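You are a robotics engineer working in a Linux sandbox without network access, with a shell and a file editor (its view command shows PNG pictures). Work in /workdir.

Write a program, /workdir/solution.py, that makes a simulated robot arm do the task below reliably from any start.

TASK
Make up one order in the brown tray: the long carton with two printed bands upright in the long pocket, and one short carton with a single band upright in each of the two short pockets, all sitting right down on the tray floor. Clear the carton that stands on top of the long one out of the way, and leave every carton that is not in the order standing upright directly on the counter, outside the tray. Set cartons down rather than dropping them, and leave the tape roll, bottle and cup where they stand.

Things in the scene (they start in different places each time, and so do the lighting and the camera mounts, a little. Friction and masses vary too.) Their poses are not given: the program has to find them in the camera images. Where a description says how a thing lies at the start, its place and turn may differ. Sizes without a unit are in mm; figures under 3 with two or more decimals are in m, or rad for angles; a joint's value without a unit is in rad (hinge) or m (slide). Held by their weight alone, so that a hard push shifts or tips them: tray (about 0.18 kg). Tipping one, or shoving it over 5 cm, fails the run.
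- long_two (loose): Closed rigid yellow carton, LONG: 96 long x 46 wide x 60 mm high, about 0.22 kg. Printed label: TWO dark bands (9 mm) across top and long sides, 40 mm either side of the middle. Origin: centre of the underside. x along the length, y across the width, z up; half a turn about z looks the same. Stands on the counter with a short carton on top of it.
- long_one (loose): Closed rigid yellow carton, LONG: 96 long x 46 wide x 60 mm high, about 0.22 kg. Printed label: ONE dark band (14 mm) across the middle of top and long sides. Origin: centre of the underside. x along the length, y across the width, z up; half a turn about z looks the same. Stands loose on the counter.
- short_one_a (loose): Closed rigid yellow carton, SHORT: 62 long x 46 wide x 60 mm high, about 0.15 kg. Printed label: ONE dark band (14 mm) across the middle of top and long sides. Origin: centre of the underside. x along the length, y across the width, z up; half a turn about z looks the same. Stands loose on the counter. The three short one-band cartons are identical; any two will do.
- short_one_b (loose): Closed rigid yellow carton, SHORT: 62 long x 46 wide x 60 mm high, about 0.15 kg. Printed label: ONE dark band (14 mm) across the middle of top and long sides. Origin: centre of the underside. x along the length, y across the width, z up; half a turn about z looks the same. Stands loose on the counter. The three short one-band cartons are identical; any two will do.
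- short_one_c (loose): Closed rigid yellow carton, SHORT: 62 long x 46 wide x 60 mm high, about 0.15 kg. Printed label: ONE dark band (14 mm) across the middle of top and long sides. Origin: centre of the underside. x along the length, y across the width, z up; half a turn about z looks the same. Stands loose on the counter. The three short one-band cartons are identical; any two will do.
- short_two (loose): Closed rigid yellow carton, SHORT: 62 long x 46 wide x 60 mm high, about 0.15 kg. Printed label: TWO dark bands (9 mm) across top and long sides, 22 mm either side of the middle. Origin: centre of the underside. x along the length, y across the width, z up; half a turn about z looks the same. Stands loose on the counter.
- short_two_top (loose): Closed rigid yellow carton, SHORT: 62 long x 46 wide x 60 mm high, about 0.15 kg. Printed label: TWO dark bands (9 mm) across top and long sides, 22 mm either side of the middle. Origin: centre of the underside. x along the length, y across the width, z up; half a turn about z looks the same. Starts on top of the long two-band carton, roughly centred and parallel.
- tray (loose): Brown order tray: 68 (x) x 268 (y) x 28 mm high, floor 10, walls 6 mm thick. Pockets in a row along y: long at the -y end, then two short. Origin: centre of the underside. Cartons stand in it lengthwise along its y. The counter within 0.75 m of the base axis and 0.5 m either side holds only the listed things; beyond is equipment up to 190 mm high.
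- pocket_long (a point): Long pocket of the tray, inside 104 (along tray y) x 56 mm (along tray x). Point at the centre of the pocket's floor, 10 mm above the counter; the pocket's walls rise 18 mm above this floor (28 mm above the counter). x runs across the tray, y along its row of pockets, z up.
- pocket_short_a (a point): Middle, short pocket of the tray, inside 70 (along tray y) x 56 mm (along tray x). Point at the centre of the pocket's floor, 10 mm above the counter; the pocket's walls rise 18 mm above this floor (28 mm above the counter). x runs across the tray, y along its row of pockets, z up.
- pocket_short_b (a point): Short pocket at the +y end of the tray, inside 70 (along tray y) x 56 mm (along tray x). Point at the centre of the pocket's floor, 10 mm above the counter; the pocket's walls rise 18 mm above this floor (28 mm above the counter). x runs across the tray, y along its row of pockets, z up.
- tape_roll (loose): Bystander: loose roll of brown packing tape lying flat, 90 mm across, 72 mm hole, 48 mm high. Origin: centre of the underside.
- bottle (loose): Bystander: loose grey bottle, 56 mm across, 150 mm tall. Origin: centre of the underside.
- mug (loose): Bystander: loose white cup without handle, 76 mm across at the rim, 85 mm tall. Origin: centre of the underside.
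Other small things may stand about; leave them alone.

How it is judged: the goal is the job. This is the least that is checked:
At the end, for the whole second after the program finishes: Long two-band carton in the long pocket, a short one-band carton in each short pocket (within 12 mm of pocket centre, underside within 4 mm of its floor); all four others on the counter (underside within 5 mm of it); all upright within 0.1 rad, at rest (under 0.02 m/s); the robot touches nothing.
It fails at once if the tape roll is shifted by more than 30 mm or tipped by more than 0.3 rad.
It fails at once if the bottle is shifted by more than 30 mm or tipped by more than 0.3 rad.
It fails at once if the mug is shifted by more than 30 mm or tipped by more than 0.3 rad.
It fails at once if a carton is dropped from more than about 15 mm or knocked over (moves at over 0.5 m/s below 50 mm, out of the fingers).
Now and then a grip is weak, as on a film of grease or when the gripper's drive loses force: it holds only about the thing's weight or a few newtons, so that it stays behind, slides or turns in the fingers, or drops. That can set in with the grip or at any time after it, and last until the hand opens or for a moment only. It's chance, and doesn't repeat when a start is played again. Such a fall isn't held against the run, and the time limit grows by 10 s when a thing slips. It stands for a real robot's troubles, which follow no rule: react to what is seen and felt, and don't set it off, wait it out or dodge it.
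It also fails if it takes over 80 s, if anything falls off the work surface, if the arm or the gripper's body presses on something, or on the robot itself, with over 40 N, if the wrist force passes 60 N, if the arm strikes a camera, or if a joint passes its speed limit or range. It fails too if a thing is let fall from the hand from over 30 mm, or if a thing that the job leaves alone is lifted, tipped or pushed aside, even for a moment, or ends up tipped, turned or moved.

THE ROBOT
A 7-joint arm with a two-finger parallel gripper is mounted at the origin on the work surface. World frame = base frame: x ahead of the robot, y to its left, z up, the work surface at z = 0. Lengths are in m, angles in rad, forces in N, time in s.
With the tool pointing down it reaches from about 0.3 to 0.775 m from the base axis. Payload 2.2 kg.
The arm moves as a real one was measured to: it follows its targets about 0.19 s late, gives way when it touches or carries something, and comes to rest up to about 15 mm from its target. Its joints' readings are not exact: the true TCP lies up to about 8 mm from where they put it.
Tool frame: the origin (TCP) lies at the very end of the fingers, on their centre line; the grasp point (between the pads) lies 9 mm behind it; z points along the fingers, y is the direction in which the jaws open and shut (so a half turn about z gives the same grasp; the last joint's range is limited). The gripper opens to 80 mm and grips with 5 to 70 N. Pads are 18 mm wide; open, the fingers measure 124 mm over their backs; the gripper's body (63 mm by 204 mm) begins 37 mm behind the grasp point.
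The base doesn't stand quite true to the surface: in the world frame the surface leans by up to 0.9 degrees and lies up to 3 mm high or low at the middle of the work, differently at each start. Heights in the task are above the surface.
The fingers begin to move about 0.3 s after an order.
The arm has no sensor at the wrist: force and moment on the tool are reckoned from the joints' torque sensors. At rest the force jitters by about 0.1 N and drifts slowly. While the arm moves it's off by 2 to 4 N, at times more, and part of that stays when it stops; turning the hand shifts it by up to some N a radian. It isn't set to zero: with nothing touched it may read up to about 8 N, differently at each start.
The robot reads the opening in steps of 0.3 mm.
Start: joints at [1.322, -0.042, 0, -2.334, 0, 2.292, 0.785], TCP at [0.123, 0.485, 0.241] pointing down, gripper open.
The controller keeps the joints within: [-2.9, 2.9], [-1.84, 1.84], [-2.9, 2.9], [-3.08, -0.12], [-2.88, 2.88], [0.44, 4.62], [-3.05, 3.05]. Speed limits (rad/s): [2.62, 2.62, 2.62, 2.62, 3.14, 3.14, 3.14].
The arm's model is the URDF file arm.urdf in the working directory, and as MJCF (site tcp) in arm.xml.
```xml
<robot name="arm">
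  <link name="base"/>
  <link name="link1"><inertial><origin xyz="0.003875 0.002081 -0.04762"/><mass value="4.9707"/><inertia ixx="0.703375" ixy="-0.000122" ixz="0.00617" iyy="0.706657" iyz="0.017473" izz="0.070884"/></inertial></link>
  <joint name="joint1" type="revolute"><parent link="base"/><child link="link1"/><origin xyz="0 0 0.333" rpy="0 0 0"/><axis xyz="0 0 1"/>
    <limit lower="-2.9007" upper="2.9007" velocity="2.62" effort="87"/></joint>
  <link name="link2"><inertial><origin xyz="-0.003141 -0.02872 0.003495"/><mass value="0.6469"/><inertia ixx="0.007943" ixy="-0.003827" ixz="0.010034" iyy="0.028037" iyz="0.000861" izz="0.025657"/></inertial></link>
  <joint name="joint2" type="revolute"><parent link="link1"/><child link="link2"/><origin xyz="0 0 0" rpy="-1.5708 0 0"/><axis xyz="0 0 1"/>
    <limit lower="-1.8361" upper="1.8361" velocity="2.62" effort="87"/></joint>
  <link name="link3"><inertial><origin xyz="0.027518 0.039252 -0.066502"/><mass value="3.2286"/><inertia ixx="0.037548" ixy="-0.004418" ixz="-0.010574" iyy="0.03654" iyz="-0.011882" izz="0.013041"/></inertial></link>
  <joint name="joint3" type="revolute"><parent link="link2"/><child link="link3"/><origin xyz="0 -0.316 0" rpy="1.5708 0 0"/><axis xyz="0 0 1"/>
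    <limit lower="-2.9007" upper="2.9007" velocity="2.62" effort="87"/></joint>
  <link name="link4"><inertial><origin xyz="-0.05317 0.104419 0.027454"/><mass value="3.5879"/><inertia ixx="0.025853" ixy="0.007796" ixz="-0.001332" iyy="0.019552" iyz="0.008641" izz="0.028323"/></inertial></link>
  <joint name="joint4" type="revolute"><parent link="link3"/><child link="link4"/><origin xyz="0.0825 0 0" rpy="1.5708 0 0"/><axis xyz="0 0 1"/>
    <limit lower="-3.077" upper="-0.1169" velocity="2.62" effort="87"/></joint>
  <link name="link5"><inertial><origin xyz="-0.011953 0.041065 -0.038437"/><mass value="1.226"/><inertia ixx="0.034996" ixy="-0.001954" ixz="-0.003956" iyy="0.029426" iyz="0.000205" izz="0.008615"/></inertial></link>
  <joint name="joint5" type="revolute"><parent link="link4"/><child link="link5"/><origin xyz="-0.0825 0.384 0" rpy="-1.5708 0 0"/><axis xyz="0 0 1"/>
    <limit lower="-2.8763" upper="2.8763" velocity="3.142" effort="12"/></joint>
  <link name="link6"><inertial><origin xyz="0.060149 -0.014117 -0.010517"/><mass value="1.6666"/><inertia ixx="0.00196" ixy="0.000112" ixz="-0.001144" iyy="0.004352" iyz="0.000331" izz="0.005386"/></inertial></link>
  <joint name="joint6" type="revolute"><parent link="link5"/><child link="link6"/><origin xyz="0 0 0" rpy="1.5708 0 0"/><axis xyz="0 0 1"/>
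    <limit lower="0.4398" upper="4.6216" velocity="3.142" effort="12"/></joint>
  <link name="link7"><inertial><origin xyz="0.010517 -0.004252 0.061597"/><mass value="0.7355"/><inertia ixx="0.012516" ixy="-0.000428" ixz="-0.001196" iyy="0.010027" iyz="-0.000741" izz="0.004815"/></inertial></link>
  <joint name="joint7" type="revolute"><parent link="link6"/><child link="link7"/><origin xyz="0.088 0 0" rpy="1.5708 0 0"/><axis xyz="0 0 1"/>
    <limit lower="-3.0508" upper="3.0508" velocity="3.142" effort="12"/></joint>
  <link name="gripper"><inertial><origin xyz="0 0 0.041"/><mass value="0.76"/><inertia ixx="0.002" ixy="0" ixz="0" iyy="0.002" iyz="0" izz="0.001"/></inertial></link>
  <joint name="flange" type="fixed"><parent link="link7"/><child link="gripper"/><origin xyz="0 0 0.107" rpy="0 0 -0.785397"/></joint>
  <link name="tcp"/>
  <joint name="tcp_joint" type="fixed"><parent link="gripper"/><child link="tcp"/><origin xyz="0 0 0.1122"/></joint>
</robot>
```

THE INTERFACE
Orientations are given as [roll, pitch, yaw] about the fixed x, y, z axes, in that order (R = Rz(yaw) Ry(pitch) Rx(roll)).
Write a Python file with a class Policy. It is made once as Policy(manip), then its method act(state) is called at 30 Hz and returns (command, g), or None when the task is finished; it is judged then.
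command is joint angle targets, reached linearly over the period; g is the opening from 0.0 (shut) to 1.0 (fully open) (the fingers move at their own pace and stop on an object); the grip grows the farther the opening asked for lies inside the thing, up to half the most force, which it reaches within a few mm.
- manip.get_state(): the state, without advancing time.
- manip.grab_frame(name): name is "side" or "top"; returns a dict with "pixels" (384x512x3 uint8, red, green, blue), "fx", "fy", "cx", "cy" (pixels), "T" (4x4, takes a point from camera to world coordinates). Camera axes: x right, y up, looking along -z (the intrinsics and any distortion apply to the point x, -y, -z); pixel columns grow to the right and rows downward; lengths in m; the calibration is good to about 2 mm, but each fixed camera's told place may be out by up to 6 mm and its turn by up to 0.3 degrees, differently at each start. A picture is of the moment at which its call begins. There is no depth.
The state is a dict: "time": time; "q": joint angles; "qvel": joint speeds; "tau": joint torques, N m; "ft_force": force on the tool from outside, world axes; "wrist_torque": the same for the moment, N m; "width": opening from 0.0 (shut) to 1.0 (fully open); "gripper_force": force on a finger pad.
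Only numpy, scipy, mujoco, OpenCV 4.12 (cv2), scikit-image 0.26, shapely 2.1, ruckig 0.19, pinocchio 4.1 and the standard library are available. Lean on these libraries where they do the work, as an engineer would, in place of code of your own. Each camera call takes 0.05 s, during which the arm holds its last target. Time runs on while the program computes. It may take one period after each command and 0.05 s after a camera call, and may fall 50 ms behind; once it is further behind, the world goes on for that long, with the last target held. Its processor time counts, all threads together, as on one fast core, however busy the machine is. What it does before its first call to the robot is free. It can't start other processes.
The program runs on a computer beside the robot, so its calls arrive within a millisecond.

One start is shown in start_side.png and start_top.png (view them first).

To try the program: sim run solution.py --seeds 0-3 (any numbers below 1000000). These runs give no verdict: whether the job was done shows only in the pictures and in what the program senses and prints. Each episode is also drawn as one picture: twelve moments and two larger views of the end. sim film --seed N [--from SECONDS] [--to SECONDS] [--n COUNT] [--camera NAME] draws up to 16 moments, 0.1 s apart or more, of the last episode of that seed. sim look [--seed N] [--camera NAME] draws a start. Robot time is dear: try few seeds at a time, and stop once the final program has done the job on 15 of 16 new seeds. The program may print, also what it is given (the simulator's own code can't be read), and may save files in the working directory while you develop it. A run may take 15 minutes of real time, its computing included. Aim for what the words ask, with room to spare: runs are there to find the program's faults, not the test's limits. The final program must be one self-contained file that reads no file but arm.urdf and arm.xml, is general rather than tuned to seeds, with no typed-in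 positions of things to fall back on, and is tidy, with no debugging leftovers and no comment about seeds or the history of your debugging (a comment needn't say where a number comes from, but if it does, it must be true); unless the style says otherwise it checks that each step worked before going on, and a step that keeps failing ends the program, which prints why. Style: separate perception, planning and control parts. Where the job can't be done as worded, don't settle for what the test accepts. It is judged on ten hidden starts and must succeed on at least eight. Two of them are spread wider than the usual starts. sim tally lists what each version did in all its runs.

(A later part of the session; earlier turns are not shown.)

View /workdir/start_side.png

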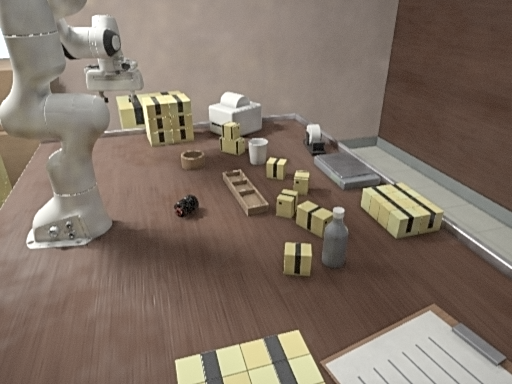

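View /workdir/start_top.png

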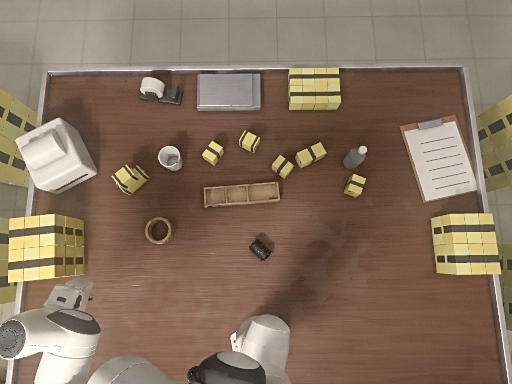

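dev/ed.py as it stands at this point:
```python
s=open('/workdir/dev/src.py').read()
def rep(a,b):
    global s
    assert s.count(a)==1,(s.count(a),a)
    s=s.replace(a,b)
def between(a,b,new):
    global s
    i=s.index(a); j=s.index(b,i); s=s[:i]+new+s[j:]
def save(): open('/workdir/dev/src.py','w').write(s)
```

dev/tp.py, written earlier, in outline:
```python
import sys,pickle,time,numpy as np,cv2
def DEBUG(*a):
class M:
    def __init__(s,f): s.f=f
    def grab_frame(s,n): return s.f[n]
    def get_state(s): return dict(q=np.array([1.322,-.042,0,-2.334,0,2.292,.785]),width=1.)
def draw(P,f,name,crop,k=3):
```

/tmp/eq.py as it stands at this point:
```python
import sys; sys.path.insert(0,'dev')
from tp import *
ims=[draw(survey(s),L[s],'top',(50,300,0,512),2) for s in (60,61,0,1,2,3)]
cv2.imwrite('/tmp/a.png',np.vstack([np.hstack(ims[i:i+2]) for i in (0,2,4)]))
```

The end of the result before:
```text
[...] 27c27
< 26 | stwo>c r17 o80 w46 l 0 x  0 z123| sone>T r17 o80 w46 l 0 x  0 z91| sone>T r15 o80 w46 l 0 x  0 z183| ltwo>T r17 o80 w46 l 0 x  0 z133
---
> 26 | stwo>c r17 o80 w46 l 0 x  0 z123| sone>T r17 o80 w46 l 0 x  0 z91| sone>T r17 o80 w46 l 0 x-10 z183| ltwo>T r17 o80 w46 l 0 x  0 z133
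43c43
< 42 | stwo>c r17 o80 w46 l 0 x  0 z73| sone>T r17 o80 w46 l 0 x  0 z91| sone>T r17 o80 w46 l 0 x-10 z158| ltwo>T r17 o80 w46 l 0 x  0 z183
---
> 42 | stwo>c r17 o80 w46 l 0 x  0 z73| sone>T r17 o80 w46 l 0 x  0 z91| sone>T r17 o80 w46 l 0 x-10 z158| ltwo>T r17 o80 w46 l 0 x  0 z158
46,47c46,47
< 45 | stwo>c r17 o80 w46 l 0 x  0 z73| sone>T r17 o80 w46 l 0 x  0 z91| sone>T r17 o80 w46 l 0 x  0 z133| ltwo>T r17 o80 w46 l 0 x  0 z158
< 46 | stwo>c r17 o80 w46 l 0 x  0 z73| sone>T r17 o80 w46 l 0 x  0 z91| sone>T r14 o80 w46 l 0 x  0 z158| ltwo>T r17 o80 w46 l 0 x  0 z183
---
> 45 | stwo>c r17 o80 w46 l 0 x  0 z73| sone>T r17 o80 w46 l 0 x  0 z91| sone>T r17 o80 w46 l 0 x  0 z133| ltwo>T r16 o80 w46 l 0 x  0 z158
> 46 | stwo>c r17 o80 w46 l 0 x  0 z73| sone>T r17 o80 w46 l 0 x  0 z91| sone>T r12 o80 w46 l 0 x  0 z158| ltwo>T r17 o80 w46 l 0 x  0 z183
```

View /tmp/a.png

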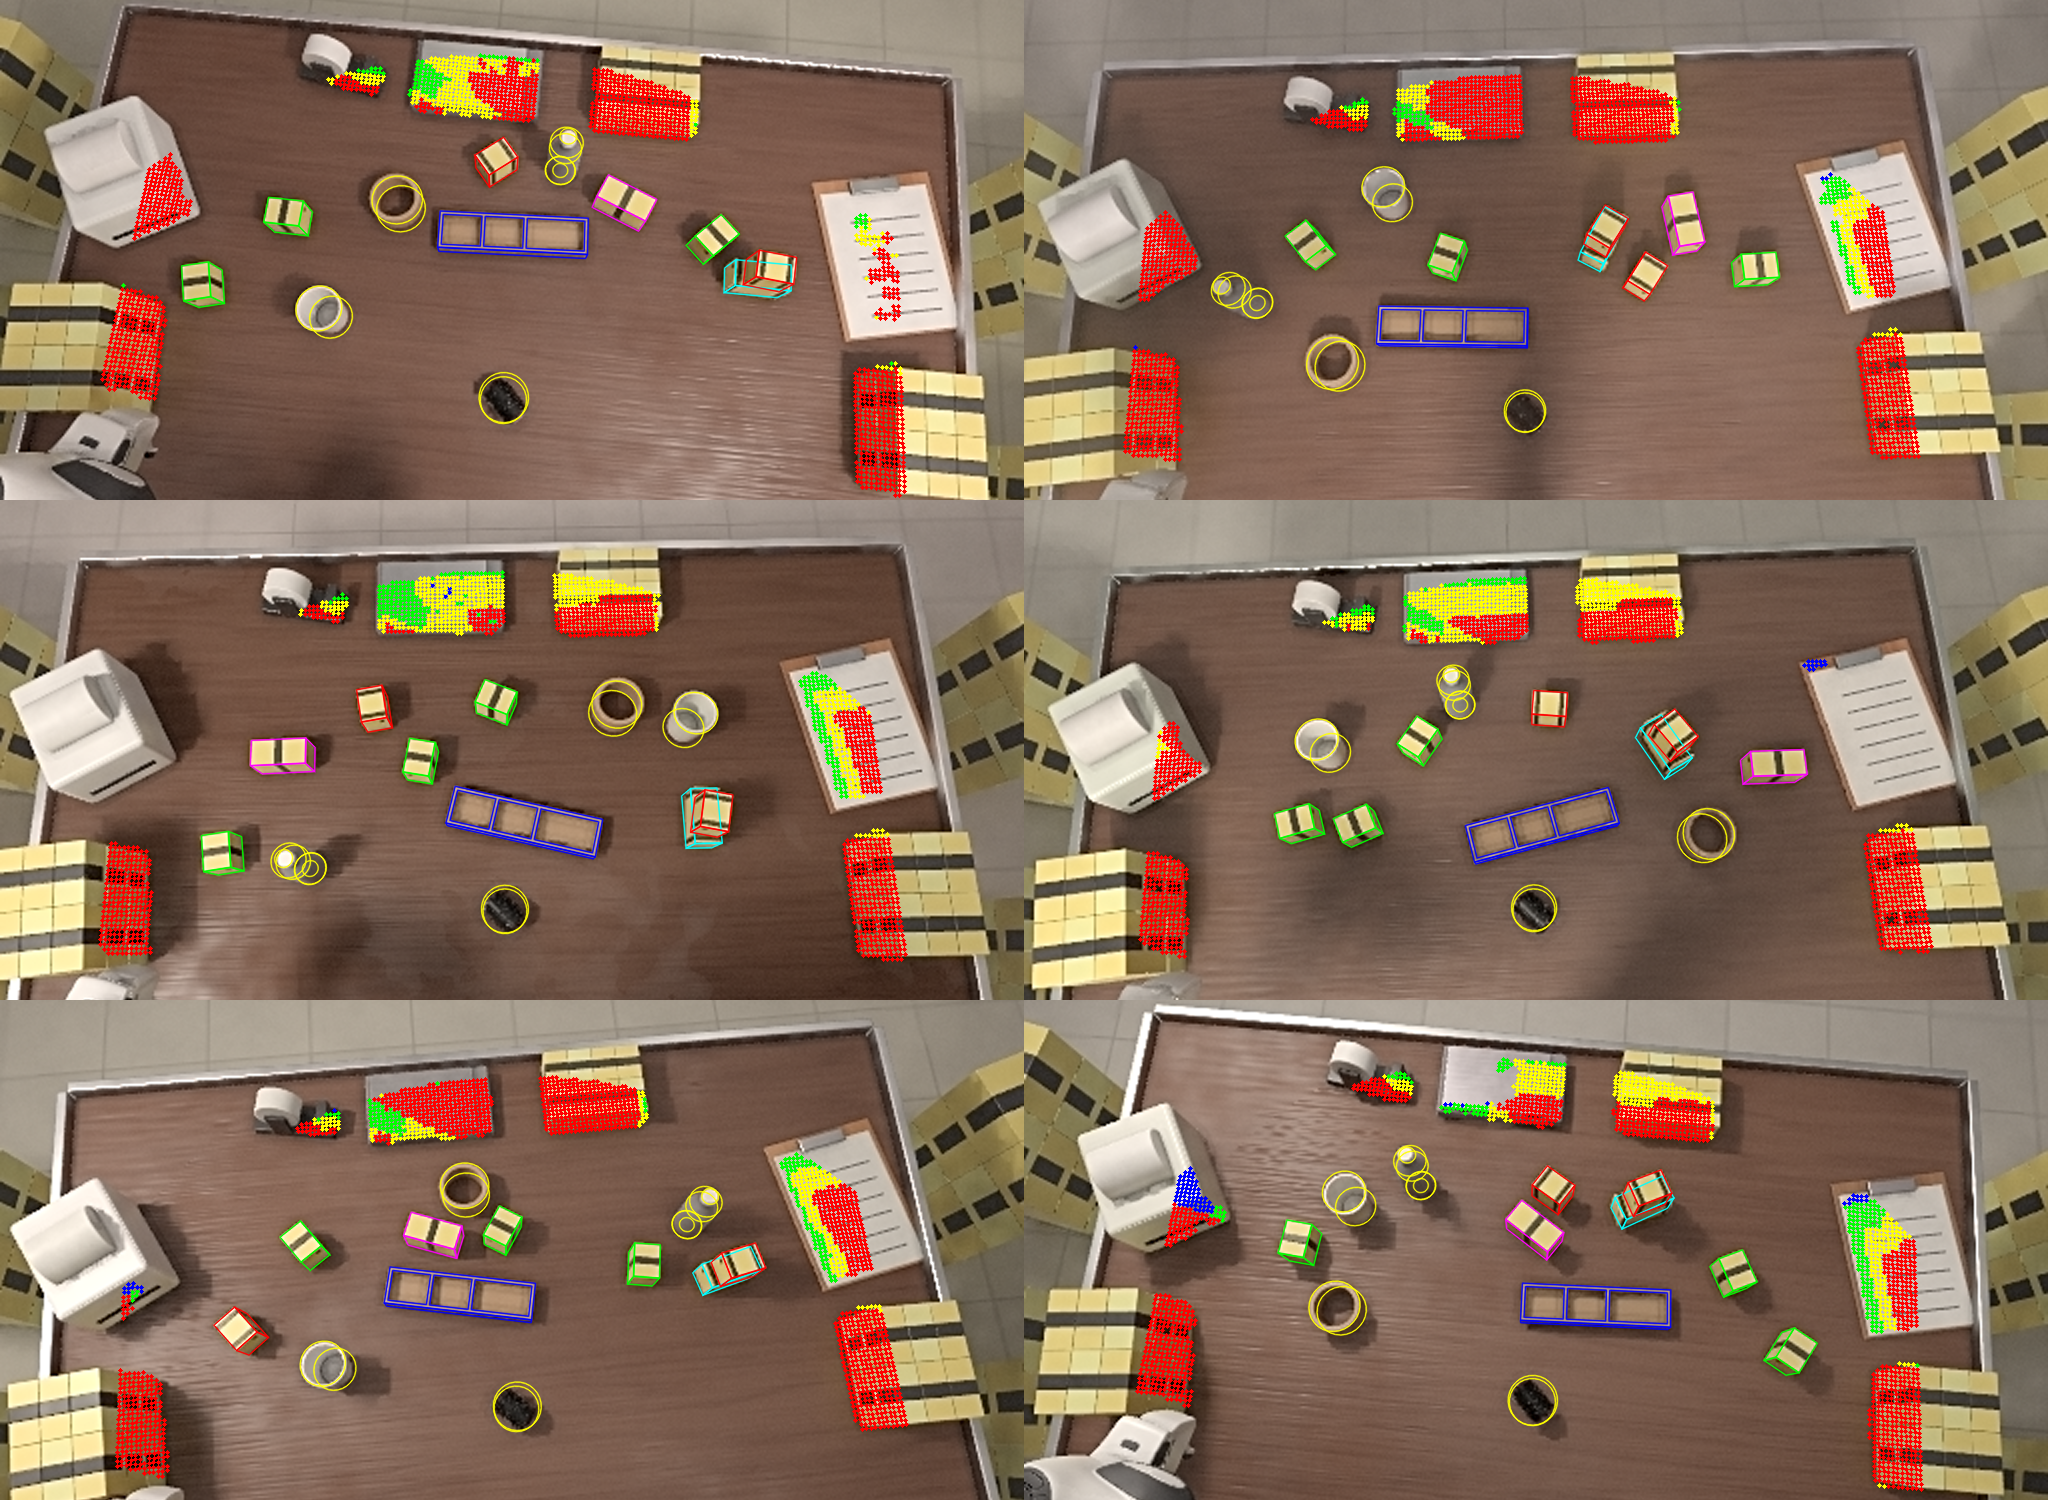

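```bash
cd /workdir && export OMP_NUM_THREADS=1; python - <<'E'
import sys; sys.path.insert(0,'dev')
from ed import *
rep('''def unlike_counter(view):
''','''def unlike_counter(view):
    """Where the picture is plainly not counter, and where it is pale, which may also be glare on the counter."""
''')
rep('''    return ((view.light < 0.4 * light) | (np.abs(view.yellow - yellow) > 14)
            | (view.red < 0.35 * red) | (view.red > 1.9 * red))
''','''    odd = ((view.light < 0.4 * light) | (np.abs(view.yellow - yellow) > 14)
           | (view.red < 0.35 * red) | (view.red > 1.9 * red))
    return odd, view.red * light < 0.36 * red * view.light
''')
rep('''    masks = [(view.camera, unlike_counter(view), view.silhouette(boxes, 0.008)) for view in views]
    camera, odd, known = masks[0]
    odd = sample(np.float32(odd & ~known), camera.project(grid)) > 0.5
    odd = cv2.morphologyEx(odd.astype(np.uint8), cv2.MORPH_OPEN, kernel) > 0
    zone, posts = in_zone(grid), []
''','''    masks = [(view.camera, *unlike_counter(view), view.silhouette(boxes, 0.008)) for view in views]
    camera, zone, posts = views[0].camera, in_zone(grid), []
    odd, pale, known = (sample(np.float32(mask), camera.project(grid)) > 0.5 for mask in masks[0][1:])
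    odd = cv2.morphologyEx(np.uint8((odd | pale & ~in_zone(grid, 0.05)) & ~known), cv2.MORPH_OPEN, kernel) > 0
''')
rep('''    for camera, odd, known in masks:
        possible = cv2.dilate(np.float32(odd | known), np.ones((5, 5), np.uint8))''','''    for camera, *covered in masks:
        possible = cv2.dilate(np.float32(np.any(covered, axis=0)), np.ones((5, 5), np.uint8))''')
save()
E
python /tmp/eq.py;  python dev/plan.py > /tmp/p2.txt; diff <(sed 's/ T [0-9.]* cpu.*//' /tmp/p1.txt) <(sed 's/ T [0-9.]* cpu.*//' /tmp/p2.txt); grep -c '!!!' /tmp/p2.txt; grep -E "r [0-9]" /tmp/p2.txt; python - <<'E'
import sys; sys.path.insert(0,'dev')
from tp import *
print([len(survey(s).scene.posts) for s in range(66)])
E
```

View /tmp/a.png

```text
25c25
< 24 | stwo>c r17 o80 w46 l 0 x  0 z73| sone>T r17 o80 w46 l 0 x  0 z91| sone>T r17 o80 w46 l 0 x  0 z183| ltwo>T r16 o80 w46 l 0 x 10 z133
---
> 24 | stwo>c r17 o80 w46 l 0 x  0 z73| sone>T r17 o80 w46 l 0 x  0 z91| sone>T r17 o80 w46 l 0 x  0 z183| ltwo>T r12 o80 w46 l 0 x  0 z133
0
60 | stwo>c r17 o80 w46 l 0 x  0 z73| sone>T r17 o80 w46 l 0 x  0 z91| sone>T r 9 o66 w46 l 0 x-20 z158| ltwo>T r 5 o80 w46 l 0 x  0 z159 T 29.4 cpu 2.3
[6, 6, 6, 6, 6, 6, 6, 6, 6, 6, 6, 5, 6, 6, 6, 5, 6, 6, 6, 6, 6, 6, 6, 6, 6, 6, 6, 6, 6, 6, 6, 6, 6, 6, 6, 6, 6, 6, 6, 6, 6, 6, 6, 6, 6, 6, 6, 6, 6, 6, 5, 6, 5, 5, 6, 6, 6, 6, 6, 6, 6, 6, 6, 6, 6, 6]
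```

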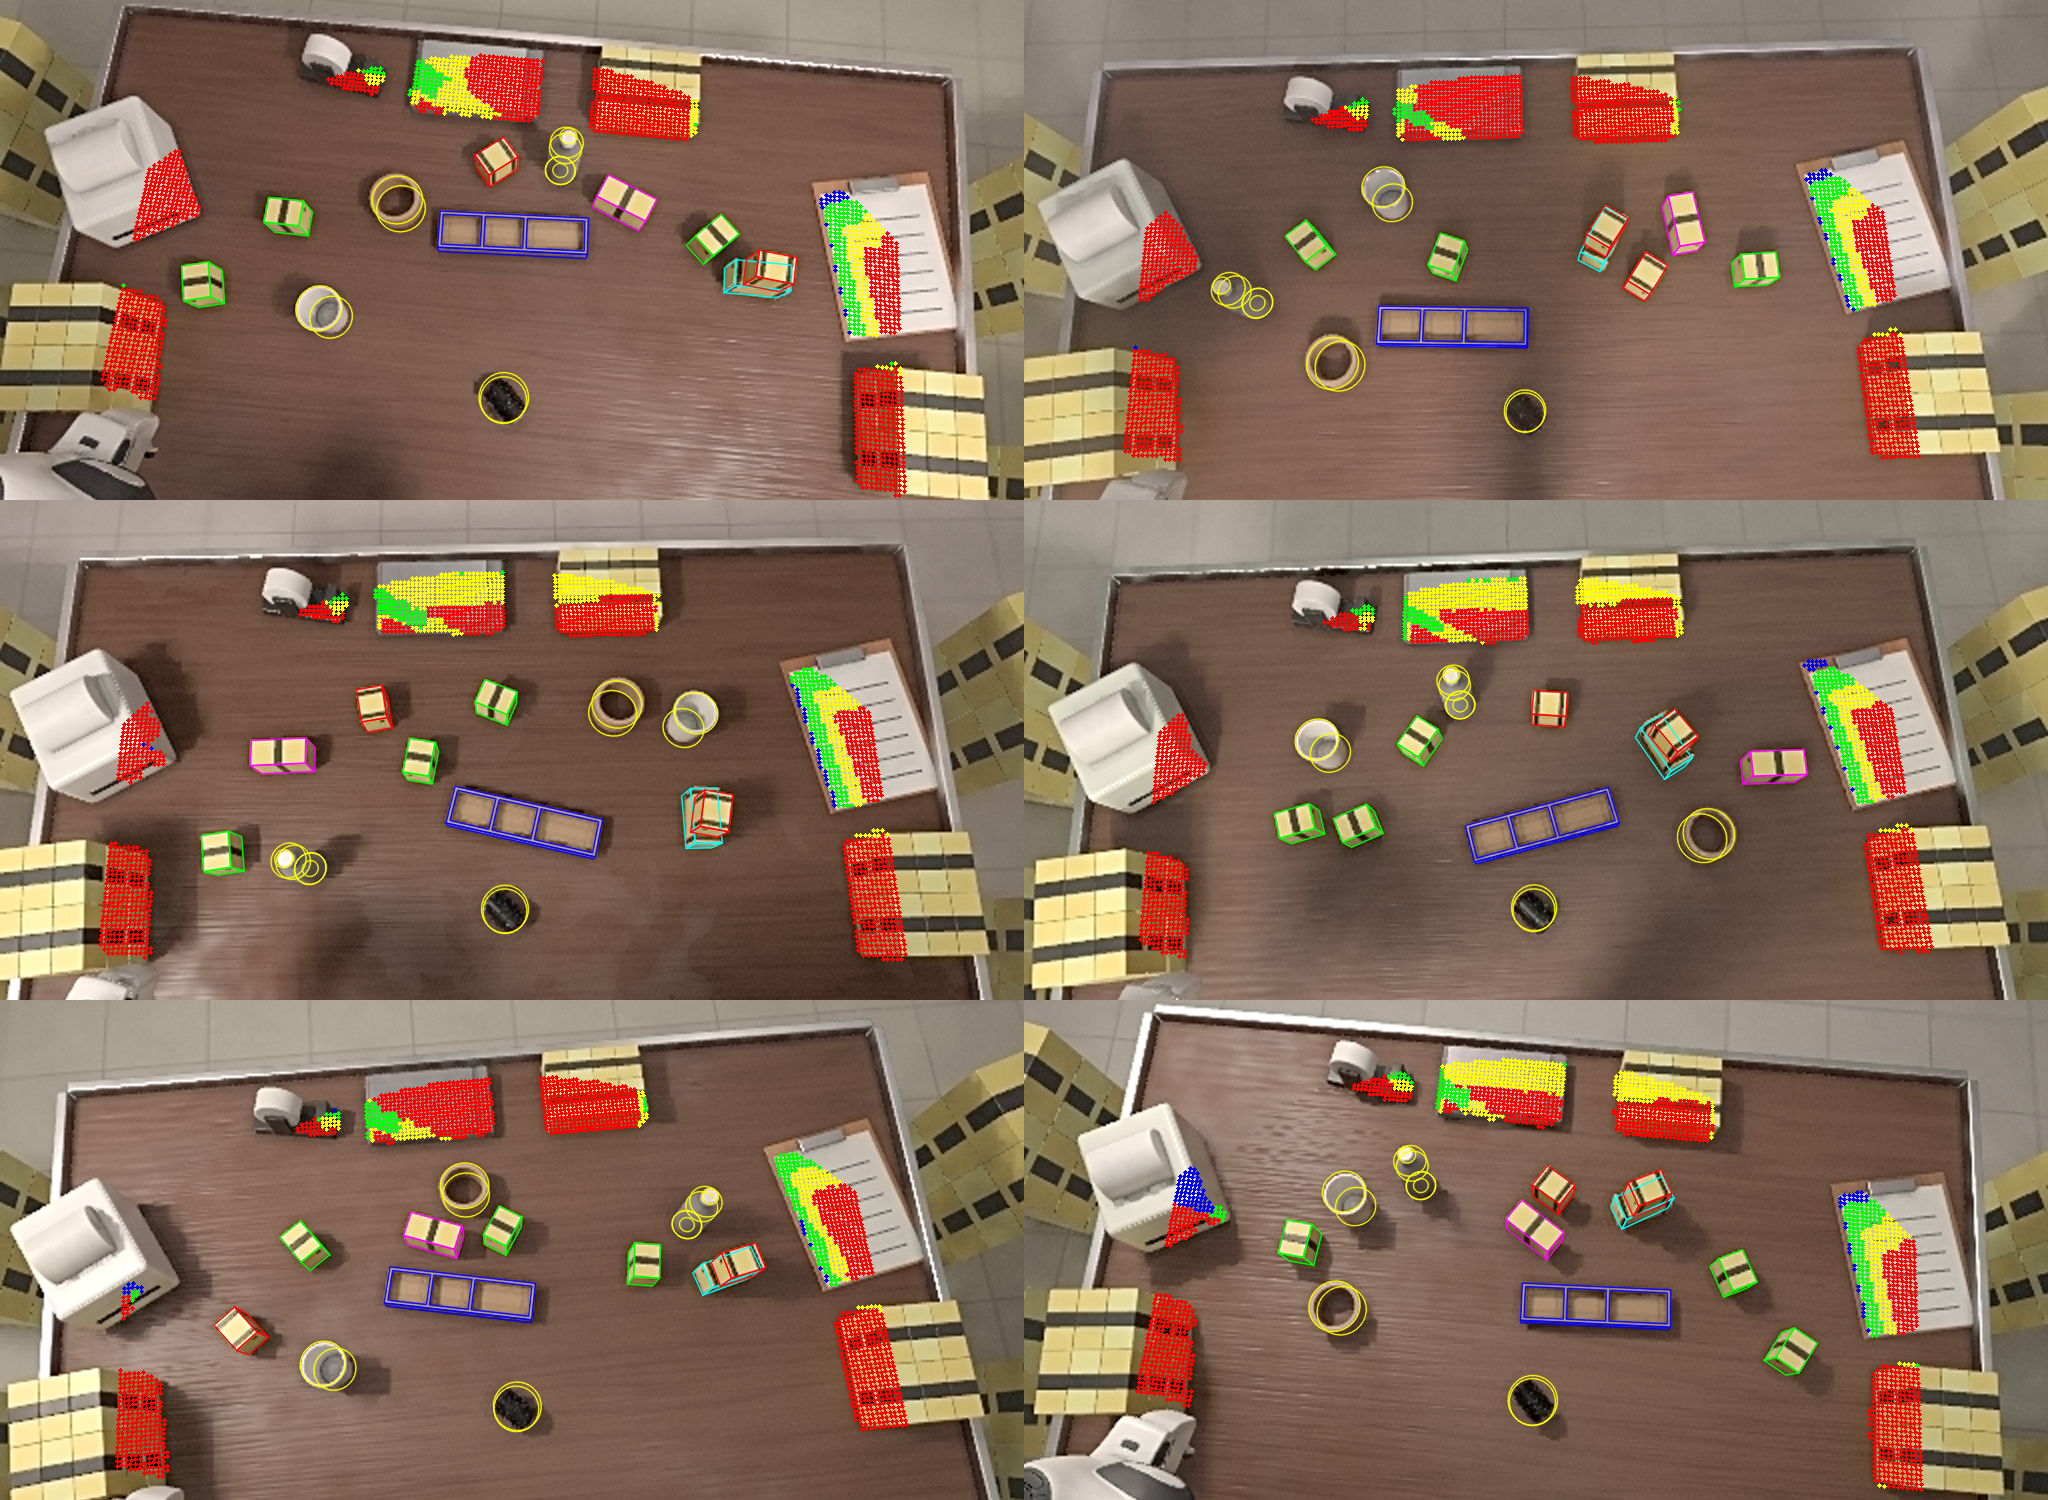

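```bash
cd /workdir && export OMP_NUM_THREADS=1; sed -i 's/view.red \* light < 0.36 \* red/view.red * light < 0.52 * red/' dev/src.py; sed -i 's/(60,61,0,1,2,3)/(11,15,50,52,2,3)/' /tmp/eq.py; python /tmp/eq.py; python dev/plan.py > /tmp/p3.txt; diff <(sed 's/ T [0-9.]* cpu.*//' /tmp/p2.txt) <(sed 's/ T [0-9.]* cpu.*//' /tmp/p3.txt)
```

View /tmp/a.png

```text
9c9
<  8 | stwo>c r17 o80 w46 l 0 x  0 z73| sone>T r17 o80 w46 l 0 x  0 z91| sone>T r17 o80 w46 l30 x -6 z184| ltwo>T r17 o80 w46 l 0 x  0 z183
---
>  8 | stwo>c r17 o80 w46 l 0 x  0 z73| sone>T r17 o80 w46 l 0 x  0 z91| sone>T r16 o80 w46 l30 x -6 z184| ltwo>T r17 o80 w46 l 0 x  0 z183
25c25
< 24 | stwo>c r17 o80 w46 l 0 x  0 z73| sone>T r17 o80 w46 l 0 x  0 z91| sone>T r17 o80 w46 l 0 x  0 z183| ltwo>T r12 o80 w46 l 0 x  0 z133
---
> 24 | stwo>c r17 o80 w46 l 0 x  0 z73| sone>T r17 o80 w46 l 0 x  0 z91| sone>T r17 o80 w46 l 0 x  0 z183| ltwo>T r16 o80 w46 l15 x  8 z133
47c47
< 46 | stwo>c r17 o80 w46 l 0 x  0 z73| sone>T r17 o80 w46 l 0 x  0 z91| sone>T r12 o80 w46 l 0 x  0 z158| ltwo>T r17 o80 w46 l 0 x  0 z183
---
> 46 | stwo>c r17 o80 w46 l 0 x  0 z73| sone>T r17 o80 w46 l 0 x  0 z91| sone>T r12 o80 w46 l 0 x-20 z158| ltwo>T r17 o80 w46 l 0 x  0 z183
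```

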